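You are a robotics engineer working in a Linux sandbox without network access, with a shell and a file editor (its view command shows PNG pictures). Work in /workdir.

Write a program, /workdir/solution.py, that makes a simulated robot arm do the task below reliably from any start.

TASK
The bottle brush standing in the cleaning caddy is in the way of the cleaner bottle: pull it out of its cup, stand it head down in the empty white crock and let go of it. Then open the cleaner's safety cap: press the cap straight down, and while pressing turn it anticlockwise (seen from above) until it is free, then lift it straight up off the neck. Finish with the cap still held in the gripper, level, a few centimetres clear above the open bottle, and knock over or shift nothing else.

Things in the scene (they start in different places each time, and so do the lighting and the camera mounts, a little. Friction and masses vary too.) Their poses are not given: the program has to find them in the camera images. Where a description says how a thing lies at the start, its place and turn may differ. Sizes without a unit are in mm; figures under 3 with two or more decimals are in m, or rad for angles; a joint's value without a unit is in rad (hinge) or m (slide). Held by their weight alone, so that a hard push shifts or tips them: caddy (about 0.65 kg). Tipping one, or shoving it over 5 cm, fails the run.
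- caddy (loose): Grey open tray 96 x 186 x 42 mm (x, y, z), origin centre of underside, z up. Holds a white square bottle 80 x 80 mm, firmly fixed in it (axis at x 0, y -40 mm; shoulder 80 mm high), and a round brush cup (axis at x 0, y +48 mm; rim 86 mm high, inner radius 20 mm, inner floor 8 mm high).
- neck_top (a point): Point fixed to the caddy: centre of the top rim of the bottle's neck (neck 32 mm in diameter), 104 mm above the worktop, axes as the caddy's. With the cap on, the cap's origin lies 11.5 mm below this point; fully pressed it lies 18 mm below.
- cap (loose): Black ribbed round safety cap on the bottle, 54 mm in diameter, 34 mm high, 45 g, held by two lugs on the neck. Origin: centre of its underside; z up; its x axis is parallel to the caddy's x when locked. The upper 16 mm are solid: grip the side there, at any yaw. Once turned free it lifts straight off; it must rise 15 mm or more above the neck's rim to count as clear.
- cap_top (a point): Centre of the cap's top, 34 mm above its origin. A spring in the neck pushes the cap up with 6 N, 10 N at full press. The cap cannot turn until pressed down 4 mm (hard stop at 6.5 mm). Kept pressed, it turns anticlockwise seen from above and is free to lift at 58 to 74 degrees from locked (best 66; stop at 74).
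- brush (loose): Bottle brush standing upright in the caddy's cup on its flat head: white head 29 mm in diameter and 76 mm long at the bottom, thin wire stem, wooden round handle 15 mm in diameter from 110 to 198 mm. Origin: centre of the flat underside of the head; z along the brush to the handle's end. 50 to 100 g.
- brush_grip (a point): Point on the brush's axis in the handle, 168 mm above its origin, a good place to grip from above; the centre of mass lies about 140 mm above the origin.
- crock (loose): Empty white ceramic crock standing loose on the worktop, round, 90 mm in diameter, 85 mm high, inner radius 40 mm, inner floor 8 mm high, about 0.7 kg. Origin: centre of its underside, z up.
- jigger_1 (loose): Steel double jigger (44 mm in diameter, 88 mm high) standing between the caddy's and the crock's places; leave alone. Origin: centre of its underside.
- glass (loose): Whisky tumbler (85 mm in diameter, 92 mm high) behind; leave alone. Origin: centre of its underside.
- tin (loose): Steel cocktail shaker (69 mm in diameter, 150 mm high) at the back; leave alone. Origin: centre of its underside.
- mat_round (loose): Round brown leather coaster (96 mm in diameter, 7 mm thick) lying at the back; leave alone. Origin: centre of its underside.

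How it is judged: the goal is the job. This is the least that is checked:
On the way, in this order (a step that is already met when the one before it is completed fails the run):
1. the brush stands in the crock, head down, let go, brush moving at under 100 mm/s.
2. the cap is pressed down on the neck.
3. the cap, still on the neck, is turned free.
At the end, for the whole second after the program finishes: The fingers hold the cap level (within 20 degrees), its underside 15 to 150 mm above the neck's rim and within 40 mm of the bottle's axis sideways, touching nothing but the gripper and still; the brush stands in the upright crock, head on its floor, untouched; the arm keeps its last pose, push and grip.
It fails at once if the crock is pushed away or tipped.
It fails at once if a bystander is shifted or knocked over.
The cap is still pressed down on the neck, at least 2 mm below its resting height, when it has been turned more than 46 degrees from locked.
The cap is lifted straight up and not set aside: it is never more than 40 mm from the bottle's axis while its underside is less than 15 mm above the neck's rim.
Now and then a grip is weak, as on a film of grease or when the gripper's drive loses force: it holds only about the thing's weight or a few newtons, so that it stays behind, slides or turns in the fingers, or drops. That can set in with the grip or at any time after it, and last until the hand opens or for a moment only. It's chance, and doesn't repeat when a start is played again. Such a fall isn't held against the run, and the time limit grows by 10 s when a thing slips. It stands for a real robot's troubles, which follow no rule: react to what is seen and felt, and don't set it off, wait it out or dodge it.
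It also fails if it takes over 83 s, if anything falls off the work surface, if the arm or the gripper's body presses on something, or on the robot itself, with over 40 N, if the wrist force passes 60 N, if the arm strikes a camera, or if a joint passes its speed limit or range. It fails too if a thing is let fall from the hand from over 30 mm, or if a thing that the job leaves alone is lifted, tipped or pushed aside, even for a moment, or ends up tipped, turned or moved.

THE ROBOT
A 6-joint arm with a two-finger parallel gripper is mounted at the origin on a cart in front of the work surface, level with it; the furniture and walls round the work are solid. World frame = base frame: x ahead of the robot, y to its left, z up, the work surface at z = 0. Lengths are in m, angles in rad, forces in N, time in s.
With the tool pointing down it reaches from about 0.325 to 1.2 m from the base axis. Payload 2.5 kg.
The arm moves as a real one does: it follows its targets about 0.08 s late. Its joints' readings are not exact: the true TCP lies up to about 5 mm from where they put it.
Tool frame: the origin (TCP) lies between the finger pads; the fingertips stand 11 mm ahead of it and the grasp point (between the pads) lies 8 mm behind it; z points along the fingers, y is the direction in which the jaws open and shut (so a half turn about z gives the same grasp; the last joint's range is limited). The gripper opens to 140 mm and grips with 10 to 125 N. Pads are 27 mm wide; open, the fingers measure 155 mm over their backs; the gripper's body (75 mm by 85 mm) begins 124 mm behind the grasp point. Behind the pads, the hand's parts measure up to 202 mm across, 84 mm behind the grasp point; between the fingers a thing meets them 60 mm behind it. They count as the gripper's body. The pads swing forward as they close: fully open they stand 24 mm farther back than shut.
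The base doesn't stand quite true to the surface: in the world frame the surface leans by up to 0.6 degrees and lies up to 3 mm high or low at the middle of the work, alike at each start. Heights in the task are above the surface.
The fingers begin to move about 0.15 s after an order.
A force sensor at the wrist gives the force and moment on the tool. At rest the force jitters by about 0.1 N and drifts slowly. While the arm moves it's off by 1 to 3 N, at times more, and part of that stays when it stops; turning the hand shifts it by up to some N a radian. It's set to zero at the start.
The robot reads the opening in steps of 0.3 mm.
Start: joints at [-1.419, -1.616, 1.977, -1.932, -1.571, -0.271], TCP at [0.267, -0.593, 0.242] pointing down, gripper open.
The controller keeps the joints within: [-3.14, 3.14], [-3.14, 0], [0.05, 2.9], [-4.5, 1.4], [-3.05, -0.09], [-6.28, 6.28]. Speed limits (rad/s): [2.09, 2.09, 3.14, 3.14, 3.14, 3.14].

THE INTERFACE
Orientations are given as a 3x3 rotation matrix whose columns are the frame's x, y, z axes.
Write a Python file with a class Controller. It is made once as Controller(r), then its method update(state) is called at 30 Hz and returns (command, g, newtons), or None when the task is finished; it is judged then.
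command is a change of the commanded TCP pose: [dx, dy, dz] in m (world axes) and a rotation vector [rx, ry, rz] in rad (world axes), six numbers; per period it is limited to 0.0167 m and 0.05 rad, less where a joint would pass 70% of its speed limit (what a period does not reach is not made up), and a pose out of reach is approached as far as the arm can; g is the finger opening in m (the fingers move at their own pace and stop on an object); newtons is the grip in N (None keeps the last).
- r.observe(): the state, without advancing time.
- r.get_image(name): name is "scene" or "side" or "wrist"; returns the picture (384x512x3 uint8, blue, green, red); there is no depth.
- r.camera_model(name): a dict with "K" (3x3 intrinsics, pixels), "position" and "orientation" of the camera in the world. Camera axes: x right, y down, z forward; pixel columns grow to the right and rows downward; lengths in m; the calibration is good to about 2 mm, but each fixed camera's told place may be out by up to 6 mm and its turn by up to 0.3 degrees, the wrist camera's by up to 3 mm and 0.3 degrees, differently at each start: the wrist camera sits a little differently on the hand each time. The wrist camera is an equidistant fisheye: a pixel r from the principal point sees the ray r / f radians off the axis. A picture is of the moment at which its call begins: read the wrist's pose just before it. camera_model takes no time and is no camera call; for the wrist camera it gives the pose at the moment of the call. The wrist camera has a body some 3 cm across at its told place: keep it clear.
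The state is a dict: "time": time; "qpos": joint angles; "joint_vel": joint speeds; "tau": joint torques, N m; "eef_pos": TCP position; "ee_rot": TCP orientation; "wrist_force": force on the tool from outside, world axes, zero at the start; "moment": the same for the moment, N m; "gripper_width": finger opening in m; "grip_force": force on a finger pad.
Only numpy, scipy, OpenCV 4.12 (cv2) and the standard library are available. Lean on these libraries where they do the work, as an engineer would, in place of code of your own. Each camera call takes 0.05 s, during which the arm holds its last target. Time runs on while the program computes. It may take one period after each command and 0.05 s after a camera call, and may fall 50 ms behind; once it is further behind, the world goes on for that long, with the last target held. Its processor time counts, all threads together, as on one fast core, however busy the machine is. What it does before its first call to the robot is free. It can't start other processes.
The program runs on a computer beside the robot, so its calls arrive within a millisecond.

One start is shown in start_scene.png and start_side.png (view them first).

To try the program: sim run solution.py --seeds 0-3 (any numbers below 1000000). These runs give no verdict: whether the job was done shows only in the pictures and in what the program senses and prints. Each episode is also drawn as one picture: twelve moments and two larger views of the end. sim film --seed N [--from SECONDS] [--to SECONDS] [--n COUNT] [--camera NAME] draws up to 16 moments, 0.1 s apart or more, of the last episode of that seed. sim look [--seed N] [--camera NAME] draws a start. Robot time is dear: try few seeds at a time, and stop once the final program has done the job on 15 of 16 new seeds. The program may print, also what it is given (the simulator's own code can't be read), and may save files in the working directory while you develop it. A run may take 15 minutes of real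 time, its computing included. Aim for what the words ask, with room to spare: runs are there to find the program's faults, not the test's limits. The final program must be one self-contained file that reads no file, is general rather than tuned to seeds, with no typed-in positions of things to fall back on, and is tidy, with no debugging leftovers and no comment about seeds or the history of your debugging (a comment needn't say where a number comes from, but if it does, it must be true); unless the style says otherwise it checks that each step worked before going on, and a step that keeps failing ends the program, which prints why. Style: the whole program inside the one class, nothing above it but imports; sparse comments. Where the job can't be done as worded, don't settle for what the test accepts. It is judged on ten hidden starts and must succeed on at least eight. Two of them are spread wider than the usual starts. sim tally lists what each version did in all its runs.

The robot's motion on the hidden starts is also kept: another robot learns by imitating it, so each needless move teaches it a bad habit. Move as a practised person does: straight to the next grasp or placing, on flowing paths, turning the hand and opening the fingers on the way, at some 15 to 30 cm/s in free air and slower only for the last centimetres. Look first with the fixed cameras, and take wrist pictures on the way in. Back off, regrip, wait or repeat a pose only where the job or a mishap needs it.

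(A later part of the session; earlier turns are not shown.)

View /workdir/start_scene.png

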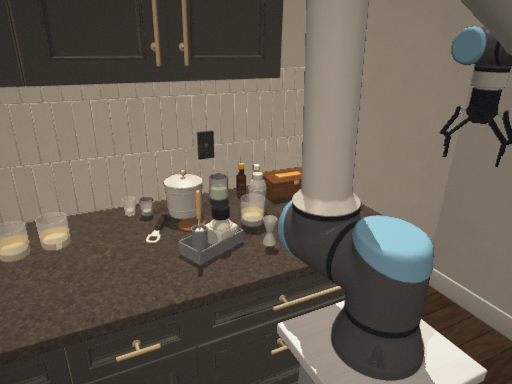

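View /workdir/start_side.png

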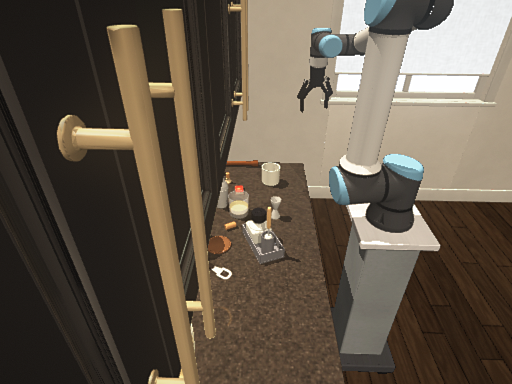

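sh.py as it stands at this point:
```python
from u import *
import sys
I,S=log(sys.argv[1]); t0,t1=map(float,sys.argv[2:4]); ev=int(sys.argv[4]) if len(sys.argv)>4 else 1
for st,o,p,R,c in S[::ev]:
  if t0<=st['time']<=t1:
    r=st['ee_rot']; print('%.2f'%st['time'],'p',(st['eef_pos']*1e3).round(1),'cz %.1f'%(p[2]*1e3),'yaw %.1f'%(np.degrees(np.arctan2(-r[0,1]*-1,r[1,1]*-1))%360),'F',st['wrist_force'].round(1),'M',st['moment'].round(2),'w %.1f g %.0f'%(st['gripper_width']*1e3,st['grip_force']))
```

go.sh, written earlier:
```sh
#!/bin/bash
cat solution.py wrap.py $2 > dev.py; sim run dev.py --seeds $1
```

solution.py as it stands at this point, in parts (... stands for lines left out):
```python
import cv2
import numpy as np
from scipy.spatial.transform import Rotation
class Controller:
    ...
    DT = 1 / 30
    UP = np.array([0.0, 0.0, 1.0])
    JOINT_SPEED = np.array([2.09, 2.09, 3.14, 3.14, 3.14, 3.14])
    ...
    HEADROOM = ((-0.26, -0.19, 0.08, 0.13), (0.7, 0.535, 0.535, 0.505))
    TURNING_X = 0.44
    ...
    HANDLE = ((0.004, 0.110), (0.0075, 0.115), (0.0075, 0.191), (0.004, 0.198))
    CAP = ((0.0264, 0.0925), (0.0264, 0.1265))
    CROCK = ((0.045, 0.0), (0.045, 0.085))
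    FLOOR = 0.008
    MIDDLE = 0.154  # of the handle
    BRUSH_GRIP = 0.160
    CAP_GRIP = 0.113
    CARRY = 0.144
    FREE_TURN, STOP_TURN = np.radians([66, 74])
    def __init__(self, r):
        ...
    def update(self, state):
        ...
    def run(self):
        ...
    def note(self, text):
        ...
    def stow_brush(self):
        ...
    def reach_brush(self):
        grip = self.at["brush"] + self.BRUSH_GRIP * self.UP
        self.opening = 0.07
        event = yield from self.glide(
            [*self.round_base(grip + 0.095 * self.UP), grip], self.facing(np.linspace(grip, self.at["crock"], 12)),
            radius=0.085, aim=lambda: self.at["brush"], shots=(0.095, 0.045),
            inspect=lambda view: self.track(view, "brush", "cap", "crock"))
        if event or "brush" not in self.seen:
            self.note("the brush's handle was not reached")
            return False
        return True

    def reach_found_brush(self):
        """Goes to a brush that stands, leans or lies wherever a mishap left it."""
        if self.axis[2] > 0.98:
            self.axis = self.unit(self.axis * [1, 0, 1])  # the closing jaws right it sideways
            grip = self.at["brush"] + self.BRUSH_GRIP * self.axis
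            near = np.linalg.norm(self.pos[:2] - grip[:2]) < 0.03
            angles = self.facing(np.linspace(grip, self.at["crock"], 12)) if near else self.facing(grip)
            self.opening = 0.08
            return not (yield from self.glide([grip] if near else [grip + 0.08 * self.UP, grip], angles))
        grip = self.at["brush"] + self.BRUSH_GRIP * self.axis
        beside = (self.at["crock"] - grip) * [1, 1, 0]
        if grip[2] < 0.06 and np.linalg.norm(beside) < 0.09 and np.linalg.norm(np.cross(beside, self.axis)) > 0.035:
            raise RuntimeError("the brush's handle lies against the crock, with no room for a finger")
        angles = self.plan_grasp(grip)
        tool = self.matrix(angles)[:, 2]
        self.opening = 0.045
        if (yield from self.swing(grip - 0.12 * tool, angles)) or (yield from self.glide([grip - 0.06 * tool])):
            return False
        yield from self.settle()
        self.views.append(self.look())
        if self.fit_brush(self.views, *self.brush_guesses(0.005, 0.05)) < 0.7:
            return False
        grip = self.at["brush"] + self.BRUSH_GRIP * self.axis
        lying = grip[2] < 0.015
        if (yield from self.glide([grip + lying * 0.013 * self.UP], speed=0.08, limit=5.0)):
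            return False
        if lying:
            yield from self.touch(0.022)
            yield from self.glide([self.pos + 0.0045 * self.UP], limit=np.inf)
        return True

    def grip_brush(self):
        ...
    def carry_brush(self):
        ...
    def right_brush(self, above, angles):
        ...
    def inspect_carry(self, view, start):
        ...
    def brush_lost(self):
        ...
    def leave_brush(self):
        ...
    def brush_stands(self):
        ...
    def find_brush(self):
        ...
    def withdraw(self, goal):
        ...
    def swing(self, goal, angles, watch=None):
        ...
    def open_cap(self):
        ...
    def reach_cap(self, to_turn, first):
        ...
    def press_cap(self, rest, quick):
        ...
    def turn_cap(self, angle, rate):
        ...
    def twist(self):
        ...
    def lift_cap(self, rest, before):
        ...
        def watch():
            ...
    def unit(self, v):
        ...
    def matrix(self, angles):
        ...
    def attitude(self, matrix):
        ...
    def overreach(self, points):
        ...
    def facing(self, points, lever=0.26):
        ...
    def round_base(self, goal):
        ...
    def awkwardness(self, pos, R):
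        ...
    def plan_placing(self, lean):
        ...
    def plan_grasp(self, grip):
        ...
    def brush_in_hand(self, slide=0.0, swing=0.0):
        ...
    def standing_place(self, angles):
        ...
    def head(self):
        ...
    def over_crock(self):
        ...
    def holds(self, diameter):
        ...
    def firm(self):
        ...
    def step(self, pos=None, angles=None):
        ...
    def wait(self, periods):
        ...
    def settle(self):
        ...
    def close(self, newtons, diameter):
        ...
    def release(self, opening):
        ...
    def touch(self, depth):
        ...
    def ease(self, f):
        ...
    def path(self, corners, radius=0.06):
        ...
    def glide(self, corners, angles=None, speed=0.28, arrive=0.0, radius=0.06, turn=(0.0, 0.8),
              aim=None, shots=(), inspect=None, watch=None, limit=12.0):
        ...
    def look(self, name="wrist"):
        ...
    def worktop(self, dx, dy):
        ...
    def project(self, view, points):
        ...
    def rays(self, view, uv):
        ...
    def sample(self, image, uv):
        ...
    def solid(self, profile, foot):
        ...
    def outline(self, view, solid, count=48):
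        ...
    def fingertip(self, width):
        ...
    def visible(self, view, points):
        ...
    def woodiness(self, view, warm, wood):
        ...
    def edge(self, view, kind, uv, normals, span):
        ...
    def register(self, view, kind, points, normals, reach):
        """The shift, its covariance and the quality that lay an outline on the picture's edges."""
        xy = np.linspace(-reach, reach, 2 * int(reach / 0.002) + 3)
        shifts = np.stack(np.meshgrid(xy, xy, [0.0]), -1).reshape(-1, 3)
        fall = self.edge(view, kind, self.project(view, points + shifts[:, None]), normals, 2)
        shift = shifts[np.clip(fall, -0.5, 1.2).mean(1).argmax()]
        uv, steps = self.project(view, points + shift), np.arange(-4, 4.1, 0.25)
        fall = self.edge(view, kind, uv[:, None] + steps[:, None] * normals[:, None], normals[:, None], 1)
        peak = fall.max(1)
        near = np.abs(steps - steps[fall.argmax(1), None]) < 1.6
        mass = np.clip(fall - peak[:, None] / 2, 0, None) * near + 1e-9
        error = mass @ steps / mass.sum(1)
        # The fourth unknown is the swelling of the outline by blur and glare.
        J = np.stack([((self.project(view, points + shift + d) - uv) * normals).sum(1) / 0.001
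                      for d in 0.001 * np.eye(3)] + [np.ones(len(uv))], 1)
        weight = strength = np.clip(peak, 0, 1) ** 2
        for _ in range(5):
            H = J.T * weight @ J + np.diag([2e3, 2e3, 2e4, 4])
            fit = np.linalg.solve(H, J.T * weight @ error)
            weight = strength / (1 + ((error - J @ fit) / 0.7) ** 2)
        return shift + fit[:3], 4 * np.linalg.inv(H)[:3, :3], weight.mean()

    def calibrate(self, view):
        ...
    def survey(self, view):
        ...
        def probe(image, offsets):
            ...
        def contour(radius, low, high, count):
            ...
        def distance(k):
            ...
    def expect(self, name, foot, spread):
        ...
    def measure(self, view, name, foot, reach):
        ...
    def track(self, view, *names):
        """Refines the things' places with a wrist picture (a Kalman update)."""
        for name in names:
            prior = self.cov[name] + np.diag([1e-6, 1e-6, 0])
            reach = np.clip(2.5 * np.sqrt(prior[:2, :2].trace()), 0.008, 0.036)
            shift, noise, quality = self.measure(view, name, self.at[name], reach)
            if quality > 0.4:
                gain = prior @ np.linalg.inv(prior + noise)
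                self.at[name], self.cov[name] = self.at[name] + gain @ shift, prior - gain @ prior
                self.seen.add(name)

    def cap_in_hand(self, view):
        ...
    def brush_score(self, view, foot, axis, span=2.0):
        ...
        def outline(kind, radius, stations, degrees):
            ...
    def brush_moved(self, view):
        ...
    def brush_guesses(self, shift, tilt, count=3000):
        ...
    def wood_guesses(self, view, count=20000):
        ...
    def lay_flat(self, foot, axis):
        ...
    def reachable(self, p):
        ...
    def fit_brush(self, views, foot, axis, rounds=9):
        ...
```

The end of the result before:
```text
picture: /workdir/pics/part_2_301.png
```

```bash
cd /workdir; sed -i 's/^VERB = 0/VERB = 1/' wrap.py; ./go.sh 312 | tee /tmp/o312; L=$(grep -o '/workdir/logs/[0-9_]*.pkl' /tmp/o312 | head -1); python3 sh.py $L 1.6 4.6
```

View /workdir/pics/part_2_301.png

```text
seed 312: ran (16.57 s)
  peaks (forces smoothed over 0.04 s; joint_speed as a share of its limit): {'wrist_N': 31.96, 'joint_speed': 0.58}
  printed:
    LOG /workdir/logs/221916_5185.pkl
    {'brush': [0.57, -0.146, 0.008], 'cap': [0.514, -0.21, 0.0], 'crock': [0.39, 0.206, 0.0]}
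       2.20 brush q0.30 [ 597.2 -130.7    8.8]
       2.20 cap q0.72 [ 512.3 -181.1   -1.1]
       2.20 crock q0.80 [391.4 225.1   2.3]
       2.52 brush q0.48 [ 554.7 -108.7    6.8]
       2.52 cap q0.77 [ 512.4 -181.1   -1.4]
       2.52 crock q0.79 [390.4 225.4   0.4]
    2.6 s: the brush's handle was not reached
       3.57 fit(1) 0.81 [ 0.5605 -0.1061  0.0093] [-0.0134  0.0173  0.9998]
       5.48 crock q0.80 [390.  224.8  -0.7]
       6.70 crock q0.60 [390.4 218.1   3.2]
       7.12 crock q0.60 [390.4 216.4   3.2]
       8.73 touch after 9.9 mm lean 4.4
       9.20 fit(1) 0.85 [0.3921 0.2168 0.0156] [-0.0256 -0.0008  0.9997]
       10.97 cap q0.75 [ 512.8 -182.    -1.5]
       11.28 cap q0.77 [ 512.7 -181.4   -0.6]
       12.17 cap q0.79 [ 512.9 -181.5   -0.7]
       inhand [239.9686 227.6692]
       12.82 press 6.1 mm, F 9.1 True
       14.15 turn 66.0 None
       15.22 cap q0.90 [ 513.  -181.2   41.9]
       inhand [239.7368 228.2813]
seed 312 drawn, picture: /workdir/pics/film_55_312.png
1 run
1.60 p [ 457.6 -311.7  255.3] cz 256.3 yaw 207.7 F [ 2.7 -0.6  1.3] M [-0.11  0.25 -0.07] w 70.1 g 0
1.63 p [ 462.2 -304.9  255.6] cz 256.7 yaw 205.2 F [ 3.2 -1.1  0.9] M [-0.18  0.3  -0.08] w 70.1 g 0
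1.67 p [ 467.  -297.9  256. ] cz 257.0 yaw 202.7 F [ 1.9 -0.5 -0. ] M [-0.16  0.31 -0.09] w 70.1 g 0
1.70 p [ 471.9 -290.7  256.3] cz 257.3 yaw 200.1 F [ 2.5 -0.3  0.6] M [-0.08  0.27 -0.09] w 70.1 g 0
1.73 p [ 476.8 -283.5  256.6] cz 257.6 yaw 197.5 F [2.7 0.1 0.6] M [-0.    0.26 -0.08] w 70.1 g 0
1.77 p [ 481.4 -276.7  256.9] cz 257.9 yaw 195.1 F [3.1 0.5 1. ] M [ 0.05  0.26 -0.09] w 70.1 g 0
1.80 p [ 485.7 -270.2  257.2] cz 258.2 yaw 193.0 F [3.7 0.5 0.8] M [-0.03  0.33 -0.1 ] w 70.1 g 0
1.83 p [ 490.  -263.9  257.5] cz 258.5 yaw 190.9 F [ 3.8 -0.5 -0.1] M [-0.12  0.4  -0.11] w 70.1 g 0
1.87 p [ 494.5 -257.3  257.8] cz 258.9 yaw 189.0 F [ 2.9 -0.  -0.1] M [-0.13  0.4  -0.12] w 70.1 g 0
1.90 p [ 499.3 -250.3  258.2] cz 259.2 yaw 187.1 F [ 3.5 -0.5  0.2] M [-0.07  0.38 -0.11] w 70.1 g 0
1.93 p [ 504.2 -243.1  258.5] cz 259.6 yaw 185.4 F [ 4.4 -0.3  1.6] M [-0.03  0.36 -0.11] w 70.1 g 0
1.97 p [ 509.2 -235.7  258.9] cz 259.8 yaw 184.0 F [ 3.9 -0.6  1. ] M [-0.01  0.36 -0.11] w 70.1 g 0
2.00 p [ 514.2 -228.3  259.2] cz 259.6 yaw 182.7 F [3.1 0.6 1.1] M [ 0.01  0.37 -0.11] w 70.1 g 0
2.03 p [ 519.3 -220.8  259.5] cz 258.8 yaw 181.7 F [2.9 0.7 0.7] M [ 0.03  0.36 -0.12] w 70.1 g 0
2.07 p [ 524.3 -213.4  259.6] cz 257.4 yaw 181.0 F [2.6 0.7 1.1] M [ 0.05  0.33 -0.11] w 70.1 g 0
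2.10 p [ 529.3 -206.2  259.5] cz 255.5 yaw 180.5 F [2.8 0.2 1. ] M [ 0.08  0.32 -0.11] w 70.1 g 0
2.13 p [ 534.1 -199.1  258.8] cz 252.7 yaw 180.2 F [ 2.7 -0.2  1.3] M [ 0.1  0.3 -0.1] w 70.1 g 0
2.17 p [ 538.8 -192.3  257.6] cz 249.4 yaw 180.1 F [ 3.6 -0.2  1.7] M [ 0.1   0.29 -0.1 ] w 70.1 g 0
2.20 p [ 543.2 -185.9  255.8] cz 245.5 yaw 180.0 F [ 4.2 -0.7  1.3] M [ 0.11  0.28 -0.1 ] w 70.1 g 0
2.28 p [ 550.5 -174.4  250.2] cz 241.0 yaw 180.0 F [ 3.3 -1.1  0.1] M [ 0.05  0.49 -0.11] w 70.1 g 0
2.32 p [ 552.5 -171.7  248.4] cz 236.2 yaw 180.0 F [ 2.9 -2.4  1.9] M [-0.16  0.45 -0.14] w 70.1 g 0
2.35 p [ 555.1 -168.4  245.7] cz 231.1 yaw 180.0 F [ 4.  -2.   2.2] M [-0.04  0.33 -0.12] w 70.1 g 0
2.38 p [ 557.8 -164.6  241.8] cz 225.9 yaw 180.0 F [ 4.4 -1.9  1.5] M [ 0.06  0.29 -0.12] w 70.1 g 0
2.42 p [ 560.2 -161.   237.1] cz 220.7 yaw 180.0 F [ 4.5 -0.8  1.5] M [ 0.12  0.28 -0.1 ] w 70.1 g 0
2.45 p [ 562.3 -157.8  232.1] cz 215.6 yaw 180.0 F [ 5.  -1.   0.9] M [ 0.13  0.27 -0.1 ] w 70.1 g 0
2.48 p [ 564.  -155.1  226.9] cz 210.7 yaw 180.0 F [ 4.4 -1.5  1. ] M [ 0.12  0.27 -0.11] w 70.1 g 0
2.52 p [ 565.5 -152.9  221.7] cz 205.7 yaw 180.0 F [ 3.9 -0.7  1.2] M [ 0.12  0.29 -0.1 ] w 70.1 g 0
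2.60 p [ 567.1 -149.4  211.7] cz 211.7 yaw 180.0 F [ 1.5 -1.3 26.1] M [ 1.24 -0.32 -0.08] w 70.1 g 15
2.63 p [ 568.3 -149.   211.1] cz 211.7 yaw 180.0 F [ 3.4 -1.2 46.6] M [ 1.74 -1.27 -0.07] w 70.1 g 23
2.67 p [ 568.7 -149.1  211.6] cz 211.7 yaw 180.0 F [ 3.4 -1.2 21.2] M [ 0.82 -0.29 -0.09] w 70.1 g 10
2.70 p [ 568.3 -149.4  212.2] cz 211.7 yaw 180.0 F [ 3.6 -1.7  9. ] M [ 0.27  0.17 -0.11] w 70.1 g 4
2.73 p [ 567.9 -149.5  212.4] cz 211.7 yaw 180.0 F [ 3.4 -1.5  5.7] M [ 0.17  0.26 -0.1 ] w 70.1 g 3
2.77 p [ 567.7 -149.6  212.4] cz 211.7 yaw 180.0 F [ 3.6 -1.5  5.5] M [ 0.18  0.26 -0.11] w 70.1 g 3
2.80 p [ 567.6 -149.6  212.4] cz 211.7 yaw 180.0 F [ 4.2 -1.7  2.2] M [ 0.02  0.3  -0.12] w 72.5 g 1
2.83 p [ 567.4 -149.5  212.1] cz 211.7 yaw 180.0 F [ 4.  -1.3  0.3] M [ 0.02  0.37 -0.11] w 78.9 g 0
2.87 p [ 567.2 -149.4  211.9] cz 211.7 yaw 180.0 F [ 3.8 -1.2  0. ] M [ 0.02  0.36 -0.11] w 79.9 g 0
2.90 p [ 567.2 -149.4  211.8] cz 211.7 yaw 180.0 F [ 3.7 -1.2  0.2] M [ 0.02  0.35 -0.1 ] w 79.9 g 0
2.93 p [ 567.1 -149.4  211.8] cz 211.7 yaw 180.0 F [ 3.9 -1.2  0.4] M [ 0.02  0.36 -0.11] w 79.9 g 0
2.97 p [ 567.1 -149.4  211.8] cz 211.7 yaw 180.0 F [ 3.9 -1.3  0.3] M [ 0.02  0.35 -0.12] w 79.9 g 0
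3.00 p [ 567.1 -149.4  211.8] cz 211.7 yaw 180.0 F [ 3.9 -1.3  0.4] M [ 0.01  0.35 -0.11] w 79.9 g 0
3.03 p [ 567.1 -149.4  211.7] cz 211.7 yaw 180.0 F [ 3.8 -1.2  0.3] M [ 0.02  0.35 -0.11] w 79.9 g 0
3.07 p [ 567.1 -149.4  211.7] cz 211.7 yaw 180.0 F [ 3.9 -1.1  0.3] M [ 0.01  0.35 -0.12] w 79.9 g 0
3.10 p [ 567.1 -149.4  211.7] cz 211.7 yaw 180.0 F [ 3.9 -1.2  0.3] M [ 0.01  0.35 -0.11] w 79.9 g 0
3.13 p [ 567.1 -149.4  211.7] cz 211.7 yaw 180.0 F [ 3.9 -1.2  0.4] M [ 0.01  0.36 -0.12] w 79.9 g 0
3.17 p [ 567.1 -149.4  211.7] cz 211.7 yaw 180.0 F [ 3.8 -1.2  0.4] M [-0.01  0.35 -0.12] w 79.9 g 0
3.20 p [ 567.1 -149.4  211.7] cz 211.7 yaw 180.0 F [ 3.9 -1.1  0.5] M [ 0.01  0.35 -0.12] w 79.9 g 0
3.23 p [ 567.1 -149.4  211.8] cz 211.7 yaw 180.0 F [ 3.8 -1.2  0.4] M [ 0.01  0.35 -0.11] w 79.9 g 0
3.27 p [ 567.1 -149.4  211.7] cz 211.7 yaw 180.0 F [ 3.9 -1.2  0.6] M [ 0.01  0.34 -0.11] w 79.9 g 0
3.30 p [ 567.1 -149.4  211.7] cz 211.7 yaw 180.0 F [ 3.8 -1.3  0.5] M [ 0.02  0.35 -0.12] w 79.9 g 0
3.33 p [ 567.1 -149.4  211.7] cz 211.7 yaw 180.0 F [ 3.8 -1.1  0.4] M [ 0.02  0.34 -0.11] w 79.9 g 0
3.37 p [ 567.1 -149.4  211.8] cz 211.7 yaw 180.0 F [ 4.  -1.1  0.6] M [ 0.01  0.34 -0.1 ] w 79.9 g 0
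3.40 p [ 567.1 -149.4  211.8] cz 211.7 yaw 180.0 F [ 3.9 -1.1  0.4] M [ 0.01  0.35 -0.11] w 79.9 g 0
3.43 p [ 567.1 -149.4  211.8] cz 211.7 yaw 180.0 F [ 3.9 -1.2  0.5] M [ 0.01  0.35 -0.11] w 79.9 g 0
3.47 p [ 567.1 -149.4  211.7] cz 211.7 yaw 180.0 F [ 3.9 -1.1  0.5] M [ 0.    0.34 -0.11] w 79.9 g 0
3.50 p [ 567.1 -149.4  211.8] cz 211.7 yaw 180.0 F [ 3.8 -1.2  0.4] M [ 0.01  0.34 -0.11] w 79.9 g 0
3.53 p [ 567.1 -149.4  211.7] cz 211.7 yaw 180.0 F [ 3.8 -1.2  0.5] M [ 0.01  0.35 -0.11] w 79.9 g 0
3.57 p [ 567.1 -149.4  211.8] cz 212.3 yaw 180.0 F [ 3.9 -1.1  0.4] M [ 0.01  0.34 -0.12] w 79.9 g 0
3.65 p [ 567.2 -149.4  211.8] cz 213.5 yaw 180.0 F [ 4.  -1.5  0.2] M [-0.04  0.33 -0.12] w 79.9 g 0
3.68 p [ 567.  -149.1  211.9] cz 215.2 yaw 180.0 F [ 3.9 -2.1 -0.3] M [-0.09  0.34 -0.13] w 79.9 g 0
3.72 p [ 566.8 -148.4  212.4] cz 217.4 yaw 180.0 F [ 4.1 -2.2 -0.7] M [-0.12  0.35 -0.14] w 79.9 g 0
3.75 p [ 566.6 -147.2  213.4] cz 220.1 yaw 180.0 F [ 4.1 -2.  -0.4] M [-0.14  0.35 -0.13] w 79.9 g 0
3.78 p [ 566.2 -145.3  215. ] cz 223.1 yaw 180.0 F [ 4.2 -2.1 -0.8] M [-0.15  0.36 -0.12] w 79.9 g 0
3.82 p [ 565.6 -142.7  217. ] cz 225.9 yaw 180.0 F [ 4.  -2.  -0.2] M [-0.17  0.37 -0.14] w 79.9 g 0
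3.85 p [ 564.9 -139.3  219.6] cz 227.6 yaw 180.0 F [ 2.7 -2.2 -0. ] M [-0.2   0.35 -0.14] w 79.9 g 0
3.88 p [ 564.1 -135.1  222.4] cz 226.7 yaw 180.0 F [ 2.8 -2.4  0.9] M [-0.18  0.33 -0.13] w 79.9 g 0
3.92 p [ 563.2 -130.1  224.9] cz 223.2 yaw 180.0 F [ 2.9 -1.9  2.6] M [-0.1   0.31 -0.13] w 79.9 g 0
3.95 p [ 562.3 -124.6  226.4] cz 218.5 yaw 180.0 F [ 3.2 -0.4  2.9] M [ 0.07  0.29 -0.1 ] w 79.9 g 0
3.98 p [ 561.5 -119.4  226.1] cz 213.5 yaw 180.0 F [3.4 0.5 3.4] M [ 0.24  0.28 -0.09] w 79.9 g 0
4.02 p [ 560.8 -115.1  223.6] cz 208.7 yaw 180.0 F [ 4.  -0.2  3.1] M [ 0.28  0.29 -0.08] w 79.9 g 0
4.05 p [ 560.  -111.8  219.6] cz 204.0 yaw 180.0 F [ 4.1 -0.1  2.3] M [ 0.25  0.31 -0.09] w 79.9 g 0
4.08 p [ 559.4 -109.5  214.8] cz 199.6 yaw 180.0 F [ 3.9 -0.1  1.4] M [ 0.19  0.31 -0.1 ] w 79.9 g 0
4.12 p [ 559.  -108.   209.9] cz 195.5 yaw 180.0 F [ 4.7 -0.1  0.5] M [ 0.13  0.29 -0.11] w 79.9 g 0
4.15 p [ 558.7 -107.1  205.2] cz 191.7 yaw 180.0 F [ 5.1 -1.3  0.4] M [ 0.09  0.26 -0.11] w 79.9 g 0
4.18 p [ 558.6 -106.6  200.7] cz 188.1 yaw 180.0 F [ 4.8 -0.7  0.5] M [ 0.07  0.24 -0.12] w 79.9 g 0
4.22 p [ 558.5 -106.3  196.4] cz 184.9 yaw 180.0 F [ 4.7 -0.9 -0.2] M [ 0.05  0.24 -0.11] w 79.9 g 0
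4.25 p [ 558.4 -106.1  192.5] cz 181.9 yaw 180.0 F [ 4.  -0.9  0.6] M [ 0.03  0.24 -0.11] w 79.9 g 0
4.28 p [ 558.4 -106.1  188.8] cz 179.3 yaw 180.0 F [ 3.9 -1.1  0.4] M [ 0.02  0.24 -0.13] w 79.9 g 0
4.32 p [ 558.3 -106.   185.5] cz 176.9 yaw 180.0 F [ 4.1 -1.2  0.5] M [ 0.01  0.25 -0.12] w 79.9 g 0
4.35 p [ 558.3 -106.   182.4] cz 174.8 yaw 180.0 F [ 4.2 -1.4  0.4] M [ 0.02  0.25 -0.12] w 79.9 g 0
4.38 p [ 558.3 -106.1  179.7] cz 173.0 yaw 180.0 F [ 4.  -1.2  0.4] M [ 0.01  0.26 -0.12] w 79.9 g 0
4.42 p [ 558.3 -106.   177.3] cz 171.5 yaw 180.0 F [ 4.4 -0.6  0.2] M [ 0.    0.26 -0.12] w 79.9 g 0
4.45 p [ 558.3 -106.   175.2] cz 170.4 yaw 180.0 F [ 4.4 -1.1  0. ] M [ 0.02  0.24 -0.12] w 79.9 g 0
4.48 p [ 558.3 -106.   173.3] cz 169.5 yaw 180.0 F [ 4.1 -0.9 -0.5] M [ 0.02  0.25 -0.12] w 79.9 g 0
4.52 p [ 558.3 -106.   171.8] cz 169.3 yaw 180.0 F [ 4.4 -1.1 -0.7] M [ 0.02  0.25 -0.12] w 79.9 g 0
4.55 p [ 558.3 -106.1  170.6] cz 169.3 yaw 180.0 F [ 4.4 -1.2 -0.6] M [ 0.01  0.25 -0.13] w 79.9 g 0
4.58 p [ 558.2 -106.1  169.8] cz 169.3 yaw 180.0 F [ 4.5 -1.3 -0.4] M [ 0.01  0.26 -0.13] w 79.9 g 0
```

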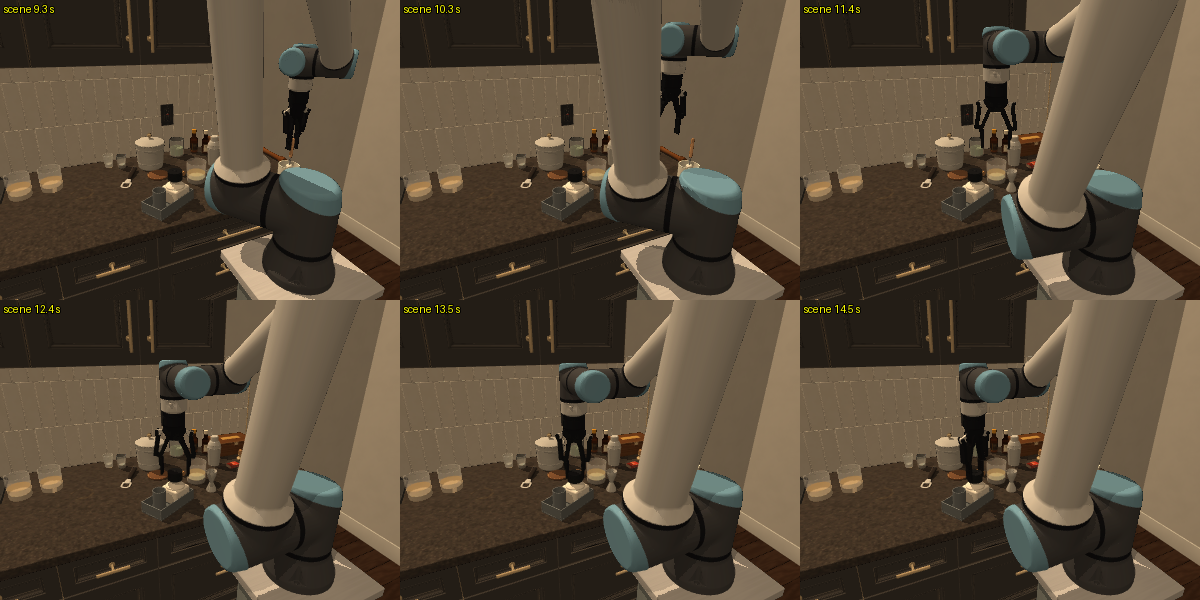

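```bash
cd /workdir; cat u.py; ls logs | wc -l; cp solution.py v12.py
python3 - <<'E'
s=open('solution.py').read()
old='''            radius=0.085, aim=lambda: self.at["brush"], shots=(0.095, 0.045),
            inspect=lambda view: self.track(view, "brush", "cap", "crock"))
'''
new='''            radius=0.085, aim=lambda: self.at["brush"], shots=(0.19, 0.095, 0.045), inspect=self.inspect_caddy)
'''
assert old in s; s=s.replace(old,new)
old='''    def reach_found_brush(self):'''
new='''    def inspect_caddy(self, view):
        cap = self.at["cap"]
        self.track(view, "cap")
        if "brush" not in self.seen:  # the side camera misplaces the cap and the brush alike
            self.at["brush"] = self.at["brush"] + (self.at["cap"] - cap) * [1, 1, 0]
        if np.linalg.norm(self.pos[:2] - self.at["brush"][:2]) < 0.08:
            self.track(view, "brush", "crock")
            if not self.seen & {"brush", "cap"}:
                return "unseen"

    def reach_found_brush(self):'''
s=s.replace(old,new)
old='''        xy = np.linspace(-reach, reach, 2 * int(reach / 0.002) + 3)
        shifts = np.stack(np.meshgrid(xy, xy, [0.0]), -1).reshape(-1, 3)
'''
new='''        x, y = (np.linspace(-r, r, 2 * int(r / 0.002) + 3) for r in np.broadcast_to(reach, 2))
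        shifts = np.stack(np.meshgrid(x, y, [0.0]), -1).reshape(-1, 3)
'''
assert old in s; s=s.replace(old,new)
old='''0.008, 0.036)
'''
assert s.count(old)==1; s=s.replace(old,'''0.008, [0.03, 0.054])
''')
open('solution.py','w').write(s)
E
python3 - <<'E'
import glob
from u import *
for f in sorted(glob.glob('logs/*.pkl')):
    try: I,S=log(f)
    except Exception as e: print(f,e); continue
    print(f,len(I),[(i[0][:2] if isinstance(i[0],str) else '', round(i[1]['time'],1)) for i in I[:6]])
E
```

```text
import cv2,numpy as np,glob,pickle
np.set_printoptions(precision=4,suppress=True,linewidth=150)
def load(): return [pickle.load(open(f,'rb')) for f in sorted(glob.glob('d/p*.pkl'),key=lambda f:int(f[3:].split('_')[0]))]
def ray(m,u,v): return m['orientation']@np.linalg.solve(m['K'],[u,v,1.])
def atz(m,u,v,z):
    d=ray(m,u,v); return m['position']+d*(z-m['position'][2])/d[2]
def proj(m,P):
    c=(np.asarray(P)-m['position'])@m['orientation']; c=c@m['K'].T; return c[...,:2]/c[...,2:]
def log(fn):
    o=[];f=open(fn,'rb')
    while 1:
        try:o.append(pickle.load(f))
        except Exception:break
    return [x[1:] for x in o if x[0]=='im'],[x[1:] for x in o if x[0]=='st']
def tile(a,n):
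    a=list(a)
    while len(a)%n:a.append(a[0]*0)
    return np.vstack([np.hstack(a[i:i+n]) for i in range(0,len(a),n)])
def fproj(m,P):
    c=(np.asarray(P)-m['position'])@m['orientation']; r=np.hypot(c[...,0],c[...,1])+1e-12
    return c[...,:2]*(np.arctan2(r,c[...,2])/r*m['K'][0,0])[...,None]+m['K'][:2,2]
3
logs/221377_4706.pkl 18 [('si', 0.0), ('wr', 0.1), ('wr', 2.1), ('wr', 2.4), ('wr', 3.9), ('wr', 5.0)]
logs/221377_4707.pkl 19 [('si', 0.0), ('wr', 0.1), ('wr', 3.6), ('wr', 3.9), ('wr', 5.4), ('wr', 7.8)]
logs/221916_5185.pkl 14 [('si', 0.0), ('wr', 0.1), ('wr', 2.2), ('wr', 2.5), ('wr', 3.6), ('wr', 5.5)]
```

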